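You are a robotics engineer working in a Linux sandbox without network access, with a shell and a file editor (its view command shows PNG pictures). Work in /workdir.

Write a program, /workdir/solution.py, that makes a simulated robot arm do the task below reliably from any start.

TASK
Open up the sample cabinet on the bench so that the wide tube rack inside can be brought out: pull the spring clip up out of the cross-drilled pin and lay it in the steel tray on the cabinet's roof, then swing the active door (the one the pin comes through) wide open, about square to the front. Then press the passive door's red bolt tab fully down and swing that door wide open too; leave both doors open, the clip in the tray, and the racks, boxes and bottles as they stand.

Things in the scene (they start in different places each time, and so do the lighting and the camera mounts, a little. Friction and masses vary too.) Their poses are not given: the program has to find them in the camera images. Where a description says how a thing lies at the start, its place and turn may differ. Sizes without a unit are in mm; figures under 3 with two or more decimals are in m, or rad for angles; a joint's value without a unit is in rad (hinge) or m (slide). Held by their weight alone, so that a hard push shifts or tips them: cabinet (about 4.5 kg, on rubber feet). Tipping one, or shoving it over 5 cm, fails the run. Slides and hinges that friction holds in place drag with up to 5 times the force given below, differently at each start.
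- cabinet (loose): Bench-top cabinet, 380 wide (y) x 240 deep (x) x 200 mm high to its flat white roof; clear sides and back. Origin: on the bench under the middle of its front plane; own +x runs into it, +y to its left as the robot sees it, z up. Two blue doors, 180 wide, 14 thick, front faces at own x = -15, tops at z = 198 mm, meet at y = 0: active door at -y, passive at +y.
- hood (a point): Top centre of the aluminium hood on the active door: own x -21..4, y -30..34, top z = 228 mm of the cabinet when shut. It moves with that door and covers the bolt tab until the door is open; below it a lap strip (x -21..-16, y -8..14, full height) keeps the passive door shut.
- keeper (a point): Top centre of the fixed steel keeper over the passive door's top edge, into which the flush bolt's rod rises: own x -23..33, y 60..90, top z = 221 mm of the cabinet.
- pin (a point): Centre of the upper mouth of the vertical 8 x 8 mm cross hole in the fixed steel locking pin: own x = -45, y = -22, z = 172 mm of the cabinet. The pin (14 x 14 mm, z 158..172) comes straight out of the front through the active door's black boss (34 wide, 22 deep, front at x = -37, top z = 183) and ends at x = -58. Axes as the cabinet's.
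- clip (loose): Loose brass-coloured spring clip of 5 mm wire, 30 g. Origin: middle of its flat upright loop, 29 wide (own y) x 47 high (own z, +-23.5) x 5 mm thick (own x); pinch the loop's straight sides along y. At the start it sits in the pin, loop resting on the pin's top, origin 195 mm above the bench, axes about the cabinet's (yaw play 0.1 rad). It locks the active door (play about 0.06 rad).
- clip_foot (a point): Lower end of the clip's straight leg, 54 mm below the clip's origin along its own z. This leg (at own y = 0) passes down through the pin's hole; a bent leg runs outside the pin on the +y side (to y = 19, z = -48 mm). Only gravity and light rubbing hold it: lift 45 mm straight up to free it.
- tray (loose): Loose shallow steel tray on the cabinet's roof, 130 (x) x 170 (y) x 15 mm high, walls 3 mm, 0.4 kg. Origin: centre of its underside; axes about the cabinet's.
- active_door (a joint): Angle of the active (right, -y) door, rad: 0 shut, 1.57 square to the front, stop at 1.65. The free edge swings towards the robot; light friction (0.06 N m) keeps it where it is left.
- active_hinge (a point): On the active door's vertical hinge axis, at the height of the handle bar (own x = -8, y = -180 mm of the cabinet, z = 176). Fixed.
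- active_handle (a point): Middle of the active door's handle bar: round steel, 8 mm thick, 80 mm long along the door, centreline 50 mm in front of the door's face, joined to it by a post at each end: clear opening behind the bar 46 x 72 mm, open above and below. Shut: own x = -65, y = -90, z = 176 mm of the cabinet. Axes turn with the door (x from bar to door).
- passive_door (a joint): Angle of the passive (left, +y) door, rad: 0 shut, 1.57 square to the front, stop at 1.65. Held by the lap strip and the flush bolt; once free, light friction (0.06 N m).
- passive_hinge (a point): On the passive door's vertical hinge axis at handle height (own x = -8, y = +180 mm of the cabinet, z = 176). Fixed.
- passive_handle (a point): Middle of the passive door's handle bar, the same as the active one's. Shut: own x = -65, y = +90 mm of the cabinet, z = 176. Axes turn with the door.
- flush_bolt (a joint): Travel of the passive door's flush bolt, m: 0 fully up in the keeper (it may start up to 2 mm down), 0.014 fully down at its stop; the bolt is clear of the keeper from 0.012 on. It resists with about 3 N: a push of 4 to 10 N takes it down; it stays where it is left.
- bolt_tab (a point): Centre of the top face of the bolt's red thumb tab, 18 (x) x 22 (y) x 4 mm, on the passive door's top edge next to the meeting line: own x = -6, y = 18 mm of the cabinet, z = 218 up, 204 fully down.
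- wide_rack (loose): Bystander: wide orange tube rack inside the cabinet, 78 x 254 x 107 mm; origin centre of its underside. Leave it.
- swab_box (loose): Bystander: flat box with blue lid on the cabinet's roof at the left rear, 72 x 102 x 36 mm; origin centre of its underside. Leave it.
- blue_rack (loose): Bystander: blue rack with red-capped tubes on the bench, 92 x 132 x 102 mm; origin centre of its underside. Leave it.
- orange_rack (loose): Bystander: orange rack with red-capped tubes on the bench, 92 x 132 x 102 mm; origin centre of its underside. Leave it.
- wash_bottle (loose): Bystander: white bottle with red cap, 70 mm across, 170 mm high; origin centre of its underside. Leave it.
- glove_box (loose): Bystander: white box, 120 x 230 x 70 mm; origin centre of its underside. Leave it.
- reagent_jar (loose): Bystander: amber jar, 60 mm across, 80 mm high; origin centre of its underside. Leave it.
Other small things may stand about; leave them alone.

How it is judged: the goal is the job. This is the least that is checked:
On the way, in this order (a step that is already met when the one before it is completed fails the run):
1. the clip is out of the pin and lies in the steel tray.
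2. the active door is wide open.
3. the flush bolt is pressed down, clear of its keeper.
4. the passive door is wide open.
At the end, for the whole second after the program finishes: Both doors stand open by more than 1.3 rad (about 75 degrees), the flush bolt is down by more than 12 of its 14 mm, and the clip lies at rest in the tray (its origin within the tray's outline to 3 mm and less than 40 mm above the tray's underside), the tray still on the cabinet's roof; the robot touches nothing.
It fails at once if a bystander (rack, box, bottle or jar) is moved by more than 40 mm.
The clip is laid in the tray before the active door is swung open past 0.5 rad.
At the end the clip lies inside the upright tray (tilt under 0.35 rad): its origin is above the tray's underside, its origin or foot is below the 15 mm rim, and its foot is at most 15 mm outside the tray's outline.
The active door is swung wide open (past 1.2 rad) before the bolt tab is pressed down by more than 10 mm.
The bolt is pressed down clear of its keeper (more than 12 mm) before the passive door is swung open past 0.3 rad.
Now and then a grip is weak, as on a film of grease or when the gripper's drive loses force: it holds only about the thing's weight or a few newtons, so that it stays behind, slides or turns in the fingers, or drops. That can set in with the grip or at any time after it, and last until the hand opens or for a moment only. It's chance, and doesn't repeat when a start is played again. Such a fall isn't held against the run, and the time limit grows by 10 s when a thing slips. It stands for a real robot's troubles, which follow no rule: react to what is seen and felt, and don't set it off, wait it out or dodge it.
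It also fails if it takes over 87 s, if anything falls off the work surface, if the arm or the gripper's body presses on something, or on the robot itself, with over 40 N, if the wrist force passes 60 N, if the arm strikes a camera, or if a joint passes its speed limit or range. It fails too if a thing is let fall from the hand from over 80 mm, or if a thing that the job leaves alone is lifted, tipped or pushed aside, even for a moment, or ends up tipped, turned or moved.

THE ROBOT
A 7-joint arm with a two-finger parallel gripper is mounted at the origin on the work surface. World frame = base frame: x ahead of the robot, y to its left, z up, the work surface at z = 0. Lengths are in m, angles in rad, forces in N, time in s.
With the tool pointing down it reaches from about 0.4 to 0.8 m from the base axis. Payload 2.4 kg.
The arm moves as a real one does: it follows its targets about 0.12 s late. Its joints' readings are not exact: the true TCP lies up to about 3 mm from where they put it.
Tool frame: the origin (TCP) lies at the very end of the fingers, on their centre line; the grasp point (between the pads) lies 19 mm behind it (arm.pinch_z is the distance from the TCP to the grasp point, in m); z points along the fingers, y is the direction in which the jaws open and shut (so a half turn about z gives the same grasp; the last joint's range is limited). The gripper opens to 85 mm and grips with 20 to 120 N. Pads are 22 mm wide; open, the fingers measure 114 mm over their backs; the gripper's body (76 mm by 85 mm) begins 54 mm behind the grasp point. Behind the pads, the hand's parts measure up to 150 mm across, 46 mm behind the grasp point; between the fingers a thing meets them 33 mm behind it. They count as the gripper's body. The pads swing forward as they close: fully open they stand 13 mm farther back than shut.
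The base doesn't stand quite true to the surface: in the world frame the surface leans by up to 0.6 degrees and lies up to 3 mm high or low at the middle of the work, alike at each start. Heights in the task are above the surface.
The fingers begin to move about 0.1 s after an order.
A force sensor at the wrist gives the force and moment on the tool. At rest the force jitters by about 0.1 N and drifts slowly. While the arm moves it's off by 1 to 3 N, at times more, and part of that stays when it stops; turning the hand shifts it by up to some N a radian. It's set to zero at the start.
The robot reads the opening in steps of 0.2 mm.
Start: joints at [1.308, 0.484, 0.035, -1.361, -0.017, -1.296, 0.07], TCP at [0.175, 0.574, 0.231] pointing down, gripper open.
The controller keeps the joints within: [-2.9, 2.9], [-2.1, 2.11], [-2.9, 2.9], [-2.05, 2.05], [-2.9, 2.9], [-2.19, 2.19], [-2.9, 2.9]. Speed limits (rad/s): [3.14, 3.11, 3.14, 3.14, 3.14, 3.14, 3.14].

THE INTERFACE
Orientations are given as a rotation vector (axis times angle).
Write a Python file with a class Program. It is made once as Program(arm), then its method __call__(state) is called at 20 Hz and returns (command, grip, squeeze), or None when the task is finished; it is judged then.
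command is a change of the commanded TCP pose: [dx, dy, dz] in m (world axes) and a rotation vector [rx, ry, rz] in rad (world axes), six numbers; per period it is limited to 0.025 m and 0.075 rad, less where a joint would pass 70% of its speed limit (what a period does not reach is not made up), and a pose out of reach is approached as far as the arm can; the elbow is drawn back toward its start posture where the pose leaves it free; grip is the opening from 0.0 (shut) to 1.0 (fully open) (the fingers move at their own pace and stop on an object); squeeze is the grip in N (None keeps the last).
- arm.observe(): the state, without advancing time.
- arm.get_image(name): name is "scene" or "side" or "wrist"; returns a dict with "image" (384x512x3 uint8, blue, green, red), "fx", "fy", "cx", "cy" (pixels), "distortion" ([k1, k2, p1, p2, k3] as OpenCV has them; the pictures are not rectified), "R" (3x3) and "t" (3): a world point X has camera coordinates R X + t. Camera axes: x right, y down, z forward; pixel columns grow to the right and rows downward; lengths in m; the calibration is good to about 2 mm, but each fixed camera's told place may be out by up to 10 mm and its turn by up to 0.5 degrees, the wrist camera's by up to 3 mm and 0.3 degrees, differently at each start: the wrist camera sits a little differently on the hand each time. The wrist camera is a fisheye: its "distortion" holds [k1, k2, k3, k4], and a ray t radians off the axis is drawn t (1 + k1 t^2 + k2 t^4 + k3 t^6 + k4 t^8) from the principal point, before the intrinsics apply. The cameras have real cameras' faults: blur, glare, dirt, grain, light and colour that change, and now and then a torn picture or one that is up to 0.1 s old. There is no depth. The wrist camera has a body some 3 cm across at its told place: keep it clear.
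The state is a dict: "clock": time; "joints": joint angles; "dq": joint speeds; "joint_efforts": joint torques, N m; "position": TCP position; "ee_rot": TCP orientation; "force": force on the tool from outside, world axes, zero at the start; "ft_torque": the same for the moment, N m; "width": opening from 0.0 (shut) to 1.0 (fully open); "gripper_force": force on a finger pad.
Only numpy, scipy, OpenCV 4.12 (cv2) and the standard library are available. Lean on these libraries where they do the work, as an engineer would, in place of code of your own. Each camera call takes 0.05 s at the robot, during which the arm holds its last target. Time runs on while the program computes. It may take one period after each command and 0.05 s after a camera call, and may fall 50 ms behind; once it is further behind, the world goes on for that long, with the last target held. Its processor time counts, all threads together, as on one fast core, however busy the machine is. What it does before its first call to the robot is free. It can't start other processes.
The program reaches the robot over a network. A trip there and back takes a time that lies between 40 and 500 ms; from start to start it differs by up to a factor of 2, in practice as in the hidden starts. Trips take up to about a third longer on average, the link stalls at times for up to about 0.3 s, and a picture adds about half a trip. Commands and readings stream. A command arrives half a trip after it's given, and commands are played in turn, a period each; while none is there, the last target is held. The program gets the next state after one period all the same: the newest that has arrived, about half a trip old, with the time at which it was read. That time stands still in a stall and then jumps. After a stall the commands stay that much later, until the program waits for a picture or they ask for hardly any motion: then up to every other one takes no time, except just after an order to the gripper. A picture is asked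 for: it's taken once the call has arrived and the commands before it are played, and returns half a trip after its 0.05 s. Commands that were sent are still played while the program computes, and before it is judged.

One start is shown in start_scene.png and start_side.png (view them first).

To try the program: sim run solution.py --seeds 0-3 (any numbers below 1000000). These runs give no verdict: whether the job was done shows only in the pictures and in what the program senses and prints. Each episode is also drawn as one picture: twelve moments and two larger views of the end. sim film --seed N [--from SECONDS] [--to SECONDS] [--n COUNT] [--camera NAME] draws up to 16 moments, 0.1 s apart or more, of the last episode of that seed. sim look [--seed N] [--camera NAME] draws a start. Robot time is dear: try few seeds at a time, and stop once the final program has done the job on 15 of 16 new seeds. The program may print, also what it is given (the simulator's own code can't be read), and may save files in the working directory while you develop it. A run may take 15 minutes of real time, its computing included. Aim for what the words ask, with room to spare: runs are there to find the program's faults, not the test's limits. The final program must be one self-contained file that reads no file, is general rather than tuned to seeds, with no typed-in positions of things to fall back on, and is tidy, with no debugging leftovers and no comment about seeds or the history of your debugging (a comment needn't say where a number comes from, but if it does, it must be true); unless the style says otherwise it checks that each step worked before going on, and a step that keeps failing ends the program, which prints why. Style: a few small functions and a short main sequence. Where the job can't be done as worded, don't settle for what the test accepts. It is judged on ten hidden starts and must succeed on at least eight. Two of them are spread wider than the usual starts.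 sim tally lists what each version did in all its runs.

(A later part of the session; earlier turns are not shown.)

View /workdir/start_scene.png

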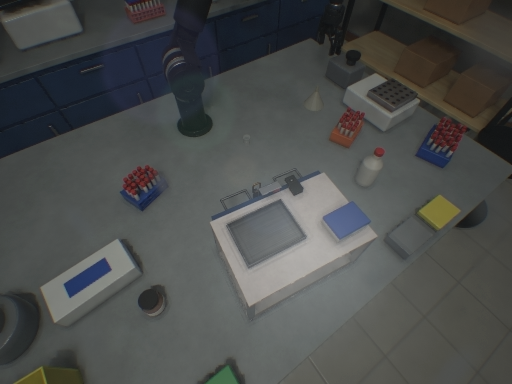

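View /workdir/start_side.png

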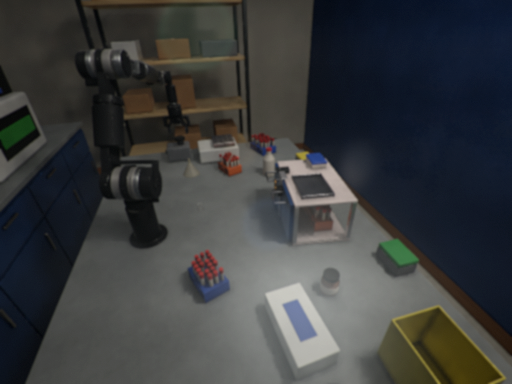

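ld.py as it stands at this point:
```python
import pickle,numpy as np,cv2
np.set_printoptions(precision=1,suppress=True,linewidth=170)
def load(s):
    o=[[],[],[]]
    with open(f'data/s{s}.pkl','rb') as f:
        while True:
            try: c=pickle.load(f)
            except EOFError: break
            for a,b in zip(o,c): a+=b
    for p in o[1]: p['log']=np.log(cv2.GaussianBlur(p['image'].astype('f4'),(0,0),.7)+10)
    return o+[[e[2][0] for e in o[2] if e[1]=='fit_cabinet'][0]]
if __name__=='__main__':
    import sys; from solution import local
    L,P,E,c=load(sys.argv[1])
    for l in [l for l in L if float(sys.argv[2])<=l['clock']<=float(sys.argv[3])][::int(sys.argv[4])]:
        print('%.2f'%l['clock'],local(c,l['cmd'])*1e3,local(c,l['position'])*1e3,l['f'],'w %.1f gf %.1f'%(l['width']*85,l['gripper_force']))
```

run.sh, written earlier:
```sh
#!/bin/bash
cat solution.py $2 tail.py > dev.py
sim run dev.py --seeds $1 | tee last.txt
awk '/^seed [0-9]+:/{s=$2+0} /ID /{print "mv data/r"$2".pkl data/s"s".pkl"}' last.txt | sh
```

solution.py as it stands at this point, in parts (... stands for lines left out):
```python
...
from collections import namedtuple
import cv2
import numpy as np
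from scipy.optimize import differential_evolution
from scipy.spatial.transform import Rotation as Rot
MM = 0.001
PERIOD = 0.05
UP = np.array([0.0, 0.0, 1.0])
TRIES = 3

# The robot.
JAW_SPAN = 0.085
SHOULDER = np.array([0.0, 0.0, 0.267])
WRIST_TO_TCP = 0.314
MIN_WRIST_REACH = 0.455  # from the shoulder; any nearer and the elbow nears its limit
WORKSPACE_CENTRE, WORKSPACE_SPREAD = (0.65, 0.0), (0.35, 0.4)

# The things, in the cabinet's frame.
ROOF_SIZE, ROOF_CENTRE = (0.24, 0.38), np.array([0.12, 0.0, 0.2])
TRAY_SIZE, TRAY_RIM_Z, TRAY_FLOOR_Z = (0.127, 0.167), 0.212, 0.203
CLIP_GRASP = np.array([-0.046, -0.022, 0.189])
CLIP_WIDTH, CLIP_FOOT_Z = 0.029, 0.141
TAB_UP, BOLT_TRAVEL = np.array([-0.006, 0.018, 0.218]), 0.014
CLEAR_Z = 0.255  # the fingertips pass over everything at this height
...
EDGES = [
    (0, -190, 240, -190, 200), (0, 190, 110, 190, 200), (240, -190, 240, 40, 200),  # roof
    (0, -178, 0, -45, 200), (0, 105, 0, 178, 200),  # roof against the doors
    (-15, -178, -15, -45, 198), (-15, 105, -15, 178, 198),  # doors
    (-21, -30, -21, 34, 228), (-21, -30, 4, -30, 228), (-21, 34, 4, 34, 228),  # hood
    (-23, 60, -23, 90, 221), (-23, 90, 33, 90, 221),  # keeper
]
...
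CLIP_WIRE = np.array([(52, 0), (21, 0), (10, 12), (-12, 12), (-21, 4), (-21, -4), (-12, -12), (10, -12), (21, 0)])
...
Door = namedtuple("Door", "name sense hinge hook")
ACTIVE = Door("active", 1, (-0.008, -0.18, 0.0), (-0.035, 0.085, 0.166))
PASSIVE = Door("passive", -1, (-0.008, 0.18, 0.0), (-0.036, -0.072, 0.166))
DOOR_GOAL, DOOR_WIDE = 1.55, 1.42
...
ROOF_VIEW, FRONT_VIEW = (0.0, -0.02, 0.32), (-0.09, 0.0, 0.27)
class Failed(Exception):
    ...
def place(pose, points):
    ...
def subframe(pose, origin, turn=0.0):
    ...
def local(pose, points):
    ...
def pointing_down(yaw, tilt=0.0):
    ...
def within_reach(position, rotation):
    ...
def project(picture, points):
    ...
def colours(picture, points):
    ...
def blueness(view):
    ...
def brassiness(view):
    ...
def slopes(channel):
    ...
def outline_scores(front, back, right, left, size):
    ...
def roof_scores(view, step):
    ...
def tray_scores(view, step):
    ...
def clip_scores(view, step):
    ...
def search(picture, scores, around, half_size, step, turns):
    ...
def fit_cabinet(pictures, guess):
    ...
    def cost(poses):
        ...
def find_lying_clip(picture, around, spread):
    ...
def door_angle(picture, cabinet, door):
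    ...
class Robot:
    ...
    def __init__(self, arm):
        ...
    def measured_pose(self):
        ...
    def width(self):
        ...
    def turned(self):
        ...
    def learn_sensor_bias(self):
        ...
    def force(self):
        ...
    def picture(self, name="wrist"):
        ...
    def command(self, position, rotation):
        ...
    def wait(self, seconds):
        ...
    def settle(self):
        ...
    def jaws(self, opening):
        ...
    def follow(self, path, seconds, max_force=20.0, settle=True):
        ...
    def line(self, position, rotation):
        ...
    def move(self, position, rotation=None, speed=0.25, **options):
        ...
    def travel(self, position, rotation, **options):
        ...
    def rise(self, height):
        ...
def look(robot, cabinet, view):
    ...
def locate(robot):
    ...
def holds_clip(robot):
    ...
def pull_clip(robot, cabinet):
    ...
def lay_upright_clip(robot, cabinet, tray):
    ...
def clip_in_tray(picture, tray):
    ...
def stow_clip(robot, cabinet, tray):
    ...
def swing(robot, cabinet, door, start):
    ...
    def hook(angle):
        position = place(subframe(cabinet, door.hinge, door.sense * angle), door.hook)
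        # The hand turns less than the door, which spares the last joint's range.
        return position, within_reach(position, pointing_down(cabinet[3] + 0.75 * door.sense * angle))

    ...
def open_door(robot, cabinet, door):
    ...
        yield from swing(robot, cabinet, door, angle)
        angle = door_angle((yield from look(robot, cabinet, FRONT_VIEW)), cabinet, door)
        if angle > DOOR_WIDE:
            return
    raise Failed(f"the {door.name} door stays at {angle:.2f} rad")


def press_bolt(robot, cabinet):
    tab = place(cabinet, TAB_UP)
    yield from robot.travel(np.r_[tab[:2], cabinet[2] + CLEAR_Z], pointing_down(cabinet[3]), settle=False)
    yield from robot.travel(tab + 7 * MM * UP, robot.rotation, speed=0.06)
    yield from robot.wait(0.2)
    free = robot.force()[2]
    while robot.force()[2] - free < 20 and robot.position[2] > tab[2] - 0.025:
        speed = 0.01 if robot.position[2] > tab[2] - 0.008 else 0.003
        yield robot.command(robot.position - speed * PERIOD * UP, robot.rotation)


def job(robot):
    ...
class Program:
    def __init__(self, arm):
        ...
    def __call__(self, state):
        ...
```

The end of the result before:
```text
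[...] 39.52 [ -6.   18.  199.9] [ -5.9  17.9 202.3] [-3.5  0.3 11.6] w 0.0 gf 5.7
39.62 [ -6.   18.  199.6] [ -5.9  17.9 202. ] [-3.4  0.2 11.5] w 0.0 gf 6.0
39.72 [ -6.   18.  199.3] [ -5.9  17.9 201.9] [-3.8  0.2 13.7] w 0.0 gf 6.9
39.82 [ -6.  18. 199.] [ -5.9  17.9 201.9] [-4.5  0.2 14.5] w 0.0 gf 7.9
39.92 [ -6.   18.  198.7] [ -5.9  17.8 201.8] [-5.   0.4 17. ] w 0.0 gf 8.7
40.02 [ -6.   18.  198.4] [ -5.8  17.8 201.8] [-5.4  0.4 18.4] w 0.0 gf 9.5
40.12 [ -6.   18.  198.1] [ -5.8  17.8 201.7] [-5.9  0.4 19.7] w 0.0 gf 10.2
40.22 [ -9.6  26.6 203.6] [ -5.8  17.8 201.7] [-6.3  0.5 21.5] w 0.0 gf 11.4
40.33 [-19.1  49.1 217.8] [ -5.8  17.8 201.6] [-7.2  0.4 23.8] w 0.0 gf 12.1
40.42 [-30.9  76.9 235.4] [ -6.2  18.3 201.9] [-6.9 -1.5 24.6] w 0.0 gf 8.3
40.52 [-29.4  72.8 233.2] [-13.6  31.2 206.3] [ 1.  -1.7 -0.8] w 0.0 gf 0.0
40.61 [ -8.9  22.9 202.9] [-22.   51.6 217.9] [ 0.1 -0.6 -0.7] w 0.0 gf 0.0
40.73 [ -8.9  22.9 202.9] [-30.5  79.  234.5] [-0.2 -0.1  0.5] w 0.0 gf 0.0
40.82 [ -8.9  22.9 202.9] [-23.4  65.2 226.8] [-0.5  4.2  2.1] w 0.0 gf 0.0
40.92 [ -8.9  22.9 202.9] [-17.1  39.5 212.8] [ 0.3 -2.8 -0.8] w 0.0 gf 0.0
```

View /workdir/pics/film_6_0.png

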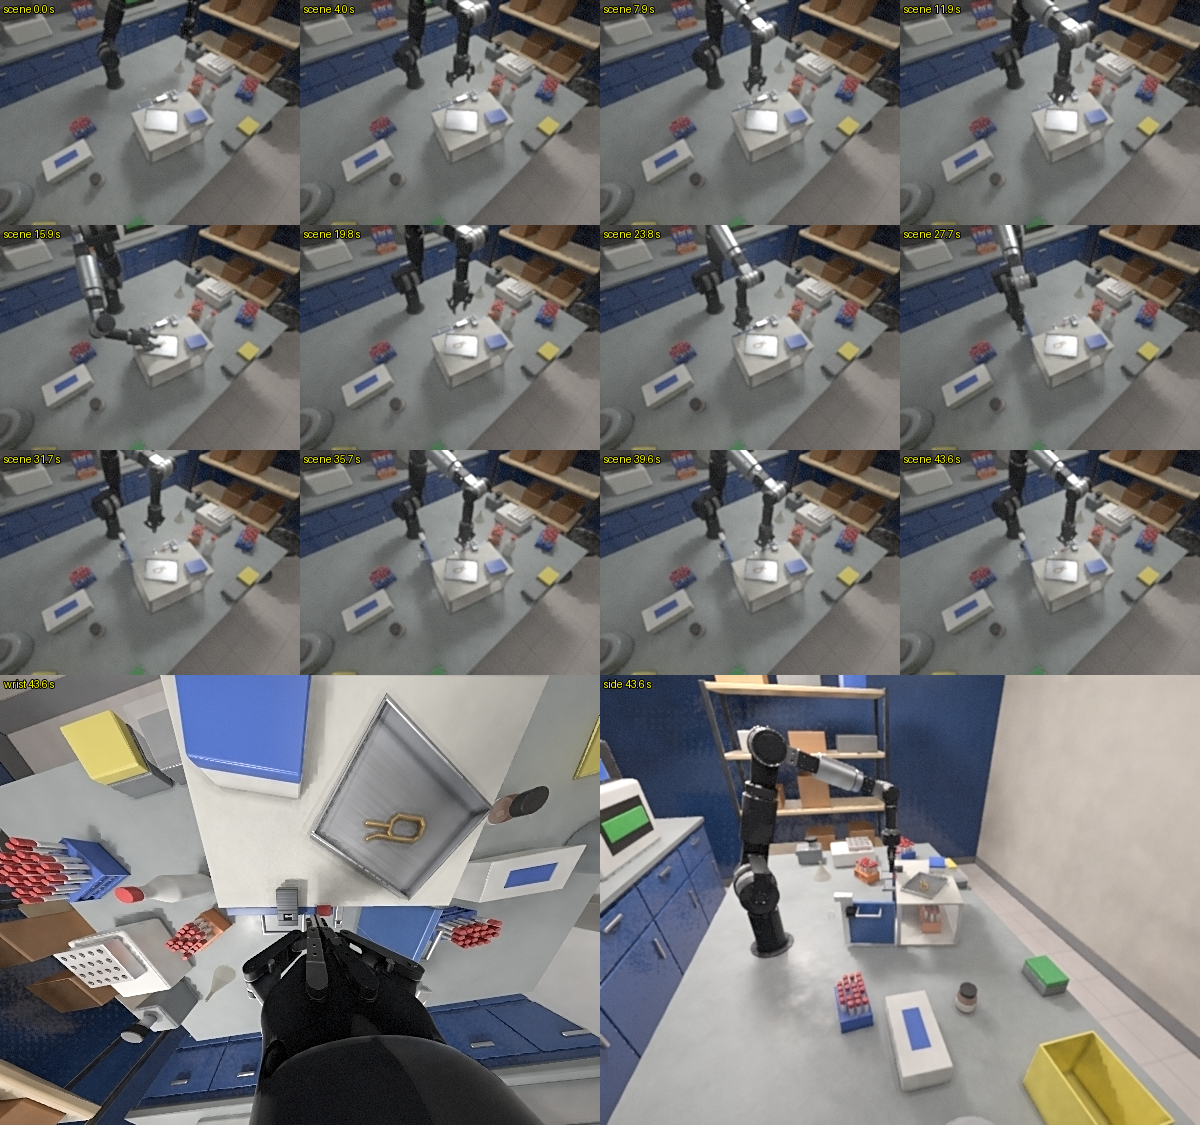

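```bash
cd /workdir; python3 - <<'E'
from ld import *
np.set_printoptions(precision=2)
L,P,E,c=load(0)
for l in L:
    if abs(l['dq']).max()>1.7: print('%.2f'%l['clock'],l['dq'],l['joints'])
s=open('solution.py').read()
s=s.replace('''        # The hand turns less than the door, which spares the last joint's range.
        return position, within_reach(position, pointing_down(cabinet[3] + 0.75 * door.sense * angle))
''','''        bearing = np.arctan2(position[1], position[0])
        yaw = np.clip(cabinet[3] + door.sense * angle, bearing - MAX_TWIST, bearing + MAX_TWIST)
        return position, within_reach(position, pointing_down(yaw))
''')
s=s.replace('WORKSPACE_CENTRE, W',"MAX_TWIST = 2.5  # of the hand against the arm's bearing, within the last joint's range\nWORKSPACE_CENTRE, W",1)
a=s.index('def press_bolt');b=s.index('def job')
s=s[:a]+'''def push_tab(robot, tab):
    """Push the tab down with the shut fingers: (height of first touch, height of the hard stop) or None."""
    yield from robot.wait(0.2)
    free, touch = robot.force()[2], None
    while robot.position[2] > tab[2] - BOLT_TRAVEL - 0.013:
        push, height = robot.force()[2] - free, robot.state["position"][2] - tab[2]
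        if touch is None and push > 1.5:
            touch = height
        if push > 22:
            return touch, height
        speed = 0.004 if push > 17 else 0.008
        yield robot.command(robot.position - speed * PERIOD * UP, robot.rotation)
    return None


def press_bolt(robot, cabinet):
    tab = place(cabinet, TAB_UP)
    for _ in range(TRIES):
        yield from robot.travel(np.r_[tab[:2], cabinet[2] + CLEAR_Z], pointing_down(cabinet[3]), settle=False)
        yield from robot.travel(tab + 6 * MM * UP, robot.rotation, speed=0.06)
        felt = yield from push_tab(robot, tab)
        yield from robot.rise(cabinet[2] + CLEAR_Z)
        yield from robot.settle()
        if felt:
            return
    raise Failed("the bolt does not go down to its stop")


'''+s[b:]
open('solution.py','w').write(s)
E
./run.sh 1-4
```

```text
12.93 [-0.59 -0.21  0.2  -0.45  0.9   0.46 -1.74] [-0.15  0.3   0.03 -1.5   0.29 -1.1  -0.45]
12.98 [-0.64 -0.16  0.21 -0.41  0.97  0.37 -1.84] [-0.18  0.29  0.04 -1.52  0.34 -1.08 -0.54]
13.04 [-0.67 -0.1   0.23 -0.37  1.04  0.25 -1.93] [-0.22  0.28  0.05 -1.54  0.4  -1.07 -0.66]
13.08 [-0.7  -0.06  0.23 -0.32  1.07  0.16 -1.98] [-0.25  0.28  0.06 -1.56  0.44 -1.06 -0.74]
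13.12 [-0.7  -0.01  0.23 -0.29  1.08  0.09 -2.  ] [-0.27  0.28  0.07 -1.57  0.48 -1.05 -0.81]
13.18 [-0.71  0.04  0.24 -0.22  1.06 -0.   -1.99] [-0.32  0.28  0.08 -1.58  0.55 -1.05 -0.95]
13.24 [-0.7   0.12  0.24 -0.16  1.   -0.16 -1.94] [-0.36  0.29  0.1  -1.6   0.61 -1.06 -1.07]
13.29 [-0.67  0.17  0.24 -0.11  0.94 -0.25 -1.88] [-0.4   0.29  0.11 -1.6   0.66 -1.07 -1.17]
13.32 [-0.66  0.2   0.24 -0.09  0.9  -0.29 -1.83] [-0.41  0.3   0.11 -1.61  0.68 -1.07 -1.22]
17.43 [ 0.6  -0.46 -0.17 -0.18 -0.78  0.4   1.73] [-0.5   0.21  0.19 -1.69  0.73 -1.1  -1.31]
17.48 [ 0.63 -0.44 -0.14 -0.14 -0.88  0.35  1.86] [-0.47  0.19  0.19 -1.69  0.69 -1.09 -1.22]
17.53 [ 0.65 -0.39 -0.11 -0.1  -0.98  0.28  1.97] [-0.44  0.17  0.18 -1.7   0.64 -1.07 -1.12]
17.59 [ 0.63 -0.34 -0.05 -0.06 -1.06  0.18  2.05] [-0.4   0.15  0.17 -1.71  0.58 -1.06 -0.99]
17.63 [ 0.61 -0.3   0.   -0.03 -1.1   0.1   2.09] [-0.38  0.14  0.17 -1.71  0.54 -1.05 -0.91]
17.68 [ 0.57 -0.24  0.01  0.   -1.12 -0.    2.11] [-0.35  0.12  0.17 -1.71  0.48 -1.05 -0.8 ]
17.74 [ 0.54 -0.17  0.08  0.03 -1.14 -0.12  2.11] [-0.32  0.11  0.18 -1.71  0.42 -1.05 -0.67]
17.79 [ 0.54 -0.11  0.09  0.1  -1.11 -0.25  2.08] [-0.29  0.1   0.18 -1.7   0.36 -1.06 -0.56]
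17.82 [ 0.54 -0.08  0.08  0.13 -1.08 -0.3   2.05] [-0.27  0.1   0.18 -1.7   0.33 -1.07 -0.51]
17.88 [ 0.53 -0.    0.07  0.2  -0.99 -0.42  1.93] [-0.24  0.1   0.19 -1.69  0.27 -1.09 -0.37]
17.93 [ 0.5   0.03  0.07  0.23 -0.9  -0.49  1.81] [-0.21  0.1   0.19 -1.68  0.22 -1.11 -0.27]
30.86 [ 0.35 -0.03  0.22 -0.    0.01 -0.01  1.75] [ 0.    0.04 -0.06 -1.86  0.01 -1.27 -0.56]
30.92 [ 0.36 -0.01  0.23  0.02  0.01 -0.01  1.79] [ 0.02  0.03 -0.05 -1.86  0.01 -1.27 -0.45]
30.97 [ 0.36 -0.    0.23  0.04  0.01 -0.01  1.8 ] [ 0.04  0.03 -0.04 -1.85  0.01 -1.27 -0.36]
31.01 [ 0.35  0.    0.22  0.07 -0.   -0.01  1.79] [ 0.05  0.03 -0.03 -1.85  0.01 -1.27 -0.28]
31.07 [ 0.35  0.02  0.21  0.09  0.   -0.01  1.75] [ 0.07  0.03 -0.02 -1.85  0.01 -1.27 -0.17]
seed 1: ran (49.75 s, 0.53 s of it while the program computed)
  peaks (forces smoothed over 0.04 s; joint_speed as a share of its limit): {'wrist_N': 33.64, 'joint_speed': 0.56}
  printed:
    0.0 search roof_scores (array([0.68  , 0.0309, 0.2   , 0.18  ]), 0.47777247428894043)
    ID 548727
    6.7 fit_cabinet  (array([0.555 , 0.0088, 0.004 , 0.1947]), np.float64(0.3939371699695397))
    6.7 search tray_scores (array([ 0.6779, -0.0064,  0.216 , -1.1761]), 0.405224472284317)
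    10.8 pull_clip  True
    15.5 lay_upright_clip  None
    19.0 search clip_scores (array([ 0.67  , -0.0205,  0.21  ,  1.1823]), 0.6066792607307434)
    19.0 clip_in_tray  True
    27.5 swing  None
    30.6 door_angle  1.5300000000000002
    36.0 push_tab  (np.float64(-0.002337877662721727), np.float64(-0.015545057753831831))
    36.9 press_bolt  None
    45.0 swing  None
    48.0 door_angle  1.5800000000000003
seed 2: ran (53.35 s, 0.55 s of it while the program computed)
  peaks (forces smoothed over 0.04 s; joint_speed as a share of its limit): {'wrist_N': 44.88, 'joint_speed': 0.61}
  printed:
    0.0 search roof_scores (array([ 0.5945, -0.1373,  0.2   , -0.18  ]), 0.5013390779495239)
    ID 477965
    7.7 fit_cabinet  (array([ 0.4752, -0.1251,  0.0028, -0.1881]), np.float64(0.3963999182188784))
    7.7 search tray_scores (array([ 0.5867, -0.2001,  0.2148, -0.4589]), 0.3939967155456543)
    11.8 pull_clip  True
    16.8 lay_upright_clip  None
    21.3 search clip_scores (array([ 0.5752, -0.2142,  0.2088,  0.9995]), 0.5789124369621277)
    21.3 clip_in_tray  True
    29.6 swing  None
    33.6 door_angle  1.5300000000000002
    39.2 push_tab  (np.float64(-0.0017630728586085498), np.float64(-0.014422249414429239))
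    40.3 press_bolt  None
    48.3 swing  None
    51.4 door_angle  1.5600000000000003
seed 3: ran (51.56 s, 0.57 s of it while the program computed)
  peaks (forces smoothed over 0.04 s; joint_speed as a share of its limit): {'wrist_N': 37.88, 'joint_speed': 0.61}
  printed:
    0.0 search roof_scores (array([ 0.6351, -0.0053,  0.2   ,  0.02  ]), 0.4661973714828491)
    ID 465889
    7.5 fit_cabinet  (array([ 0.5097, -0.0111,  0.0045,  0.0311]), np.float64(0.4313436954586252))
    7.5 search tray_scores (array([ 0.6312, -0.0575,  0.2165, -1.4397]), 0.3902300000190735)
    11.9 pull_clip  True
    16.7 lay_upright_clip  None
    21.1 search clip_scores (array([ 0.6238, -0.0719,  0.2105,  1.2187]), 0.6393682956695557)
    21.1 clip_in_tray  True
    29.3 swing  None
    32.5 door_angle  1.5600000000000003
    38.0 push_tab  (np.float64(-0.0032529035965842834), np.float64(-0.016110667105265153))
    39.0 press_bolt  None
    46.7 swing  None
    49.7 door_angle  1.5900000000000003
seed 4: ran (50.95 s, 0.55 s of it while the program computed)
  peaks (forces smoothed over 0.04 s; joint_speed as a share of its limit): {'wrist_N': 39.89, 'joint_speed': 0.6}
  printed:
    0.0 search roof_scores (array([ 0.6755, -0.0555,  0.2   , -0.18  ]), 0.46395638585090637)
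    ID 169906
    7.6 fit_cabinet  (array([ 0.564 , -0.0363,  0.0012, -0.1875]), np.float64(0.4478229750782514))
    7.6 search tray_scores (array([ 0.689 , -0.1258,  0.2132,  0.1417]), 0.38367852568626404)
    11.5 pull_clip  True
    16.5 lay_upright_clip  None
    20.0 search clip_scores (array([ 0.6808, -0.1419,  0.2072,  1.1001]), 0.5672928094863892)
    20.0 clip_in_tray  True
    28.3 swing  None
    31.2 door_angle  1.5400000000000003
    36.3 push_tab  (np.float64(0.00033866830297871187), np.float64(-0.012762027624463046))
    37.5 press_bolt  None
    46.1 swing  None
    49.2 door_angle  1.5800000000000003
seed 1 drawn, picture: /workdir/pics/film_10_1.png
seed 2 drawn, picture: /workdir/pics/film_10_2.png
seed 3 drawn, picture: /workdir/pics/film_10_3.png
seed 4 drawn, picture: /workdir/pics/film_10_4.png
4 run
```

```bash
cd /workdir; python3 ld.py 2 38.5 40 1;  python3 ld.py 2 41.5 49 5; python3 ld.py 2 24 30 6; for s in 1 2 3 4; do echo; python3 ld.py $s 9.5 12.5 6; done; cat > pk.py <<'E'
from ld import *;import sys
for s in sys.argv[1:]:
    L,P,E,c=load(s);t=np.array([l['clock'] for l in L]);F=np.linalg.norm([l['f'] for l in L],axis=1);Q=np.array([l['joints'] for l in L])
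    t0=E[1][0]+.3;o=''
    for e in E[2:]:
        m=(t>t0)&(t<=e[0])
        if m.any(): o+=' %s %.1f'%(e[1][:8],F[m].max()); t0=e[0]
    print(s,o,' '.join('%.2f'%q for q in abs(Q).max(0)))
E
python3 pk.py 1 2 3 4
```

View /workdir/pics/film_10_2.png

```text
38.53 [ -6.   18.  202.4] [ -5.9  18.1 208.1] [-3.   0.7 11.4] w 0.0 gf 5.7
38.58 [ -6.  18. 202.] [ -5.9  18.1 207.7] [-2.9  1.  11.4] w 0.0 gf 5.7
38.62 [ -6.   18.  201.6] [ -5.9  18.1 207.4] [-2.9  1.  11.6] w 0.0 gf 5.7
38.69 [ -6.   18.  201.2] [ -5.9  18.1 206.9] [-2.8  0.9 11.4] w 0.0 gf 5.7
38.73 [ -6.   18.  200.8] [ -5.9  18.1 206.5] [-3.   0.9 11.4] w 0.0 gf 5.7
38.78 [ -6.   18.  200.4] [ -5.9  18.1 206.1] [-3.1  1.1 11.6] w 0.0 gf 5.7
38.83 [ -6.  18. 200.] [ -5.9  18.1 205.8] [-2.9  1.1 11.4] w 0.0 gf 5.7
38.88 [ -6.   18.  199.6] [ -5.9  18.1 205.3] [-2.9  1.1 11.4] w 0.0 gf 5.7
38.93 [ -6.   18.  199.2] [ -5.9  18.1 204.9] [-3.1  1.1 11.5] w 0.0 gf 5.7
38.99 [ -6.   18.  198.8] [ -5.9  18.1 204.5] [-2.9  0.9 11.6] w 0.0 gf 5.7
39.05 [ -6.   18.  198.4] [ -5.9  18.1 204. ] [-2.9  1.1 11.5] w 0.0 gf 5.7
39.10 [ -6.  18. 198.] [ -5.9  18.1 203.8] [-3.   0.9 11.6] w 0.0 gf 8.4
39.14 [ -6.   18.  197.6] [ -5.8  18.  203.7] [-3.8  1.2 16.8] w 0.0 gf 8.9
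39.19 [ -6.   18.  197.4] [ -5.8  18.  203.7] [-4.4  1.9 17.8] w 0.0 gf 10.0
39.25 [ -6.   18.  197.2] [ -5.8  18.  203.6] [-5.1  1.9 20. ] w 0.0 gf 11.6
39.28 [ -6.   18.  198.9] [ -5.8  18.  203.5] [-5.9  2.2 23.3] w 0.0 gf 12.4
39.35 [ -6.  18. 204.] [ -5.7  17.9 203.4] [-6.3  2.4 24.7] w 0.0 gf 14.1
39.40 [ -6.   18.  211.6] [ -5.7  17.9 203.4] [-7.1  2.6 28.1] w 0.0 gf 15.3
39.44 [ -6.   18.  221.1] [ -5.7  17.8 203.3] [-7.9  3.  30.7] w 0.0 gf 16.4
39.50 [ -6.   18.  231.1] [ -5.7  17.8 203.2] [-8.3  3.1 32.7] w 0.0 gf 17.8
39.55 [ -6.   18.  240.5] [ -5.6  17.7 203.1] [-9.2  3.4 35.6] w 0.0 gf 19.1
39.59 [ -6.   18.  248.2] [ -5.6  17.7 203.1] [-9.8  3.7 38.1] w 0.0 gf 20.1
39.65 [ -6.   18.  253.3] [ -5.6  17.7 203. ] [-10.4   3.9  40.1] w 0.0 gf 21.3
39.68 [ -6.  18. 255.] [ -5.6  17.7 203. ] [-11.1   3.9  42.6] w 0.0 gf 21.7
39.73 [ -6.  18. 255.] [ -5.6  17.7 203. ] [-11.4   4.1  43.4] w 0.0 gf 21.7
39.77 [ -6.  18. 255.] [ -5.6  17.7 203. ] [-11.3   4.1  43.4] w 0.0 gf 21.5
39.81 [ -6.  18. 255.] [ -5.8  17.9 203.3] [-10.6   4.   42.8] w 0.0 gf 12.9
39.89 [ -6.  18. 255.] [ -7.   18.3 206.8] [-5.8  3.6 25.8] w 0.0 gf 0.0
39.93 [ -6.  18. 255.] [ -8.   18.3 211.6] [ 0.1 -0.3 -1.5] w 0.0 gf 0.0
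40.00 [ -6.  18. 255.] [ -7.8  18.5 223.1] [-0.7 -0.2 -1.1] w 0.0 gf 0.0
41.52 [-44. 108. 255.] [-43.7 107.4 255.3] [ 0.2 -0.2 -0.2] w 0.0 gf 0.0
41.80 [-44. 108. 249.] [-44.3 107.9 254.7] [ 0.  -0.  -0.1] w 0.0 gf 0.0
42.05 [-44.  108.  232.8] [-43.3 108.4 253.4] [-0.1 -0.   0.1] w 0.0 gf 0.0
42.29 [-44.  108.  210.5] [-43.7 108.4 241.6] [ 0.3 -0.6  0.4] w 0.0 gf 0.0
42.54 [-44.  108.  188.3] [-43.9 108.3 221.5] [ 0.2 -0.3  0.1] w 0.0 gf 0.0
42.79 [-44. 108. 172.] [-44.  108.3 198.6] [-0.4  0.2  0.1] w 0.0 gf 0.0
43.05 [-44. 108. 166.] [-44.1 108.3 178.4] [ 0.1 -0.3 -0.1] w 0.0 gf 0.0
43.30 [-44. 108. 166.] [-44.1 108.3 167.5] [ 0.5 -0.  -0.2] w 0.0 gf 0.0
43.52 [-44.4 108.2 166. ] [-44.  108.3 166.1] [ 0.3 -0.1  0.2] w 0.0 gf 0.0
43.79 [-46.8 109.4 166. ] [-44.3 108.3 165.8] [ 0.2 -0.   0.2] w 0.0 gf 0.0
44.05 [-51.1 112.  166. ] [-45.1 109.1 165.7] [ 0.5 -0.2  0.1] w 0.0 gf 0.0
44.30 [-56.9 116.1 166. ] [-47.3 110.1 165.6] [ 0.1 -0.  -0. ] w 0.0 gf 0.8
44.54 [-63.7 121.9 166. ] [-51.6 112.8 165.9] [ 1.7 -0.9 -1.4] w 0.0 gf 0.8
44.78 [-70.9 129.7 166. ] [-57.3 117.  165.9] [ 1.8 -0.5 -1.7] w 0.0 gf 0.9
45.04 [-77.5 139.3 166. ] [-64.3 123.3 166. ] [ 1.7 -1.3 -2.2] w -0.0 gf 1.1
45.28 [-82.9 150.5 166. ] [-71. 131. 166.] [ 1.7 -1.3 -2.1] w -0.0 gf 1.2
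45.49 [-86.6 162.5 166. ] [-76.4 139.1 166. ] [ 2.4 -1.  -3. ] w -0.0 gf 1.4
45.80 [-88.3 174.8 166. ] [-82.8 152.7 166.1] [ 3.1 -1.9 -3.1] w -0.0 gf 1.6
46.04 [-88.2 186.4 166. ] [-86.3 164.  166.3] [ 4.8 -2.1 -2.8] w -0.0 gf 2.3
46.27 [-86.7 196.9 166. ] [-87.7 174.8 166.3] [ 3.3 -2.7 -1.9] w -0.0 gf 1.9
46.54 [-84.3 205.5 166. ] [-87.6 187.3 166.2] [ 3.3 -3.2 -1.4] w -0.0 gf 1.9
46.78 [-81.8 212.2 166. ] [-86.1 196.9 166.2] [ 2.7 -3.5 -1.4] w -0.0 gf 1.8
47.04 [-79.6 216.7 166. ] [-83.8 205.5 166.2] [ 3.1 -3.8 -0.8] w -0.0 gf 1.7
47.30 [-78.4 219.1 166. ] [-81.3 212.  166.2] [ 1.7 -3.5 -0.6] w -0.0 gf 1.6
47.55 [-78.2 219.5 166. ] [-79.1 216.8 166.1] [ 2.  -3.9 -0.3] w -0.0 gf 1.9
47.80 [-78.2 219.5 166. ] [-78.1 218.8 166.1] [ 2.2 -4.6  0.3] w -0.0 gf 1.8
48.03 [-78.8 218.2 166. ] [-78.1 219.3 166. ] [ 5.  -6.6  0.3] w -0.0 gf 2.9
48.29 [-80.7 214.6 166. ] [-77.9 219.5 165.9] [ 4.6 -6.5  1.6] w -0.0 gf 2.7
48.52 [-80.7 214.5 182.8] [-78.7 219.3 166. ] [ 2.3 -2.8  0.1] w -0.0 gf 0.7
48.80 [-80.7 214.5 229.8] [-81.2 215.9 166.2] [-0.1  0.  -0.5] w 0.0 gf 0.0
24.02 [-43.  -95.  177.4] [-43.  -95.  206.2] [-0.3 -0.5  0. ] w 0.0 gf 0.0
24.32 [-43.  -95.  166.2] [-43.1 -95.  181.1] [ 0.1 -0.2  0.3] w 0.0 gf 0.0
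24.62 [-43. -95. 166.] [-43.1 -95.  167.5] [ 0.2 -0.5  0.1] w 0.0 gf 0.0
24.92 [-44.3 -95.5 166. ] [-43.  -95.  166.1] [ 0.  -0.3  0.2] w 0.0 gf 0.0
25.23 [-49.  -97.7 166. ] [-43.6 -95.2 165.8] [ 0.  -0.3  0.1] w 0.0 gf 0.0
25.52 [ -56.8 -102.1  166. ] [-46.2 -95.8 165.6] [-0.3 -0.2  0.2] w 0.0 gf 0.7
25.82 [ -66.5 -109.1  166. ] [ -53.  -100.   165.9] [ 2.   0.2 -1.2] w 0.0 gf 0.9
26.12 [ -76.9 -119.2  166. ] [ -61.6 -105.9  166. ] [ 2.3 -0.9 -1.7] w -0.0 gf 1.3
26.39 [ -86.6 -132.3  166. ] [ -70.6 -113.8  166.1] [ 3.7 -1.3 -2.8] w -0.0 gf 1.6
26.71 [ -94.  -147.6  166. ] [ -80.9 -125.9  166.2] [ 5.  -1.2 -2.7] w -0.0 gf 1.9
27.02 [ -98.5 -164.   166. ] [ -89.5 -140.9  166.3] [ 5.2 -1.8 -3.2] w -0.0 gf 2.2
27.32 [ -99.9 -179.9  166. ] [ -95.8 -156.3  166.3] [ 7.8 -1.1 -2.6] w -0.0 gf 2.3
27.62 [ -98.8 -194.   166. ] [ -98.3 -171.9  166.4] [ 6.6 -0.  -2.7] w -0.0 gf 2.4
27.93 [ -96.4 -205.3  166. ] [ -98.2 -187.   166.3] [ 6.2  1.1 -1.8] w -0.0 gf 2.4
28.22 [ -93.7 -213.1  166. ] [ -96.4 -199.   166.3] [ 6.3  2.2 -1.4] w -0.0 gf 2.4
28.52 [ -92.  -217.4  166. ] [ -93.9 -208.3  166.2] [ 6.3  2.8 -0.6] w -0.0 gf 2.3
28.82 [ -91.6 -218.2  166. ] [ -91.8 -214.1  166.2] [ 5.6  3.4 -0.3] w -0.0 gf 2.3
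29.12 [ -91.6 -218.2  166. ] [ -90.8 -216.5  166.2] [3.6 2.7 0.5] w -0.0 gf 2.2
29.41 [ -93.2 -214.5  166. ] [ -91.  -217.7  166.1] [ 6.6  3.4 -0.7] w -0.0 gf 2.3
29.73 [ -93.7 -213.2  175.7] [ -91.9 -217.6  166.2] [ 3.2  2.2 -1.2] w -0.0 gf 0.7

9.51 [-46. -22. 189.] [-46.  -22.  188.5] [0.  0.2 0. ] w 40.8 gf 0.0
9.82 [-46. -22. 189.] [-46.1 -22.  188.9] [0.1 0.1 0. ] w 27.5 gf 30.1
10.12 [-46.  -22.  199.2] [-46. -22. 189.] [ 0.   0.  -0.2] w 27.5 gf 30.1
10.43 [-46.  -22.  220.5] [-46.7 -21.9 196.9] [ 0.3 -0.1 -0.6] w 27.5 gf 30.1
10.72 [-46.  -22.  233.7] [-45.9 -21.9 218.5] [-0.2  0.3 -0.3] w 27.5 gf 30.1
11.03 [-46.  -22.  263.6] [-45.8 -22.  233. ] [0.  0.4 0.1] w 27.5 gf 30.1
11.31 [-46. -22. 303.] [-46.5 -21.9 254.8] [ 0.2  0.8 -1. ] w 27.5 gf 30.1
11.62 [ -0.6 -26.6 300.2] [-45.  -22.2 302. ] [-0.1  0.3  0.5] w 27.5 gf 30.1
11.93 [ 85.1 -35.4 295. ] [ -8.6 -25.8 302.2] [-1.5  0.3  0.4] w 27.5 gf 30.1
12.22 [117.6 -38.8 292.9] [ 74.2 -34.2 295.9] [-0.1  0.6 -0.1] w 27.5 gf 30.1

9.51 [-46.  -22.  197.9] [-45.6 -21.7 228.7] [ 0.5 -0.2  0.6] w 49.0 gf 0.0
9.81 [-46. -22. 189.] [-46.1 -21.9 201.9] [ 0.5 -0.3 -0.3] w 49.0 gf 0.0
10.11 [-46. -22. 189.] [-46.  -22.  189.8] [ 0.2 -0.2  0.3] w 49.0 gf 0.0
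10.39 [-46. -22. 189.] [-45.9 -21.6 188.7] [ 0.2 -0.2 -0.1] w 49.0 gf 0.0
10.70 [-46. -22. 189.] [-46.  -21.9 188.7] [ 0.2 -0.2 -0.2] w 27.5 gf 32.0
11.01 [-46.  -22.  190.4] [-46.  -21.9 188.9] [ 0.2 -0.3 -0.1] w 27.5 gf 30.1
11.31 [-46.  -22.  207.6] [-45.9 -22.  189.1] [ 0.3 -0.3 -0.4] w 27.5 gf 30.1
11.57 [-46.  -22.  228.7] [-46.6 -22.  197.9] [ 0.2 -0.2 -0.8] w 27.5 gf 30.1
11.88 [-46.  -22.  239.5] [-45.8 -22.  221.3] [ 0.3 -0.4 -0.2] w 27.5 gf 30.1
12.19 [-46.  -22.  291.1] [-46. -22. 234.] [ 0.2  0.1 -0.5] w 27.5 gf 30.1
12.49 [-34.6 -24.1 302.3] [-46.1 -22.  270.4] [ 0.3 -0.2 -0.3] w 27.5 gf 30.1

9.57 [-46.  -22.  190.5] [-45.9 -21.8 215.6] [ 0.1 -0.   0.3] w 49.0 gf 0.0
9.88 [-46. -22. 189.] [-46.2 -22.  193.1] [-0.  -0.  -0.3] w 49.0 gf 0.0
10.18 [-46. -22. 189.] [-45.9 -21.8 188.9] [-0.   0.2  0. ] w 49.0 gf 0.0
10.47 [-46. -22. 189.] [-46.  -21.8 188.5] [-0.1  0.1 -0.4] w 37.0 gf 0.0
10.78 [-46. -22. 189.] [-46.1 -21.9 188.9] [ 0.1  0.2 -0.5] w 27.5 gf 29.9
11.06 [-46.  -22.  191.7] [-46. -22. 189.] [-0.   0.2 -0.5] w 27.5 gf 29.9
11.38 [-46.  -22.  209.6] [-46.1 -22.  189.6] [ 0.   0.2 -0.8] w 27.5 gf 29.9
11.68 [-46.  -22.  229.3] [-46.1 -22.  205. ] [ 0.3  0.3 -0.9] w 27.5 gf 29.9
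11.98 [-46.  -22.  239.5] [-45.8 -22.  225.9] [ 0.7  0.4 -0.5] w 27.5 gf 29.9
12.28 [-46.  -22.  291.1] [-46.5 -22.  235.5] [ 0.1  0.  -0.8] w 27.5 gf 29.9

9.53 [-46. -22. 189.] [-46.1 -22.  200. ] [0.1 0.  0.4] w 49.0 gf 0.0
9.83 [-46. -22. 189.] [-46.1 -21.7 189.1] [-0.1 -0.1 -0. ] w 49.0 gf 0.0
10.10 [-46. -22. 189.] [-46.1 -21.8 188.3] [-0.2 -0.2 -0. ] w 49.0 gf 0.0
10.43 [-46. -22. 189.] [-46.1 -22.  188.8] [-0.2 -0.  -0.3] w 27.5 gf 30.3
10.72 [-46.  -22.  193.7] [-46. -22. 189.] [-0.2 -0.  -0.2] w 27.5 gf 30.3
11.03 [-46.  -22.  213.4] [-47.  -22.2 193.5] [-0.   0.3 -0.6] w 27.5 gf 30.3
11.32 [-46.  -22.  231.3] [-46.  -22.  214.3] [-0.3 -0.  -0.1] w 27.5 gf 30.3
11.62 [-46.  -22.  245.9] [-45.8 -22.  231.2] [-0.2 -0.1 -0.7] w 27.5 gf 30.3
11.93 [-46.  -22.  297.5] [-46.8 -22.1 249.1] [-0.9 -0.4 -0.8] w 27.5 gf 30.3
12.22 [-28.3 -26.1 302. ] [-45.1 -21.9 298.1] [-0.3  0.1  0.8] w 27.5 gf 30.3
1  pull_cli 1.6 lay_upri 4.0 search 4.6 swing 2.8 door_ang 1.3 push_tab 21.9 press_bo 34.1 swing 9.4 door_ang 3.4 1.31 0.65 0.43 1.81 0.81 1.55 2.13
2  pull_cli 2.3 lay_upri 1.7 search 1.6 swing 8.3 door_ang 6.4 push_tab 20.7 press_bo 45.1 swing 8.5 door_ang 7.9 1.31 0.54 0.54 1.93 0.91 1.50 2.11
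3  pull_cli 1.9 lay_upri 1.9 search 1.9 swing 8.5 door_ang 6.3 push_tab 22.7 press_bo 38.1 swing 9.0 door_ang 5.7 1.31 0.56 0.42 1.88 0.89 1.50 2.07
4  pull_cli 2.0 lay_upri 2.5 search 2.7 swing 4.6 door_ang 1.4 push_tab 21.8 press_bo 40.2 swing 5.1 door_ang 1.6 1.31 0.71 0.50 1.83 0.77 1.59 2.18
```

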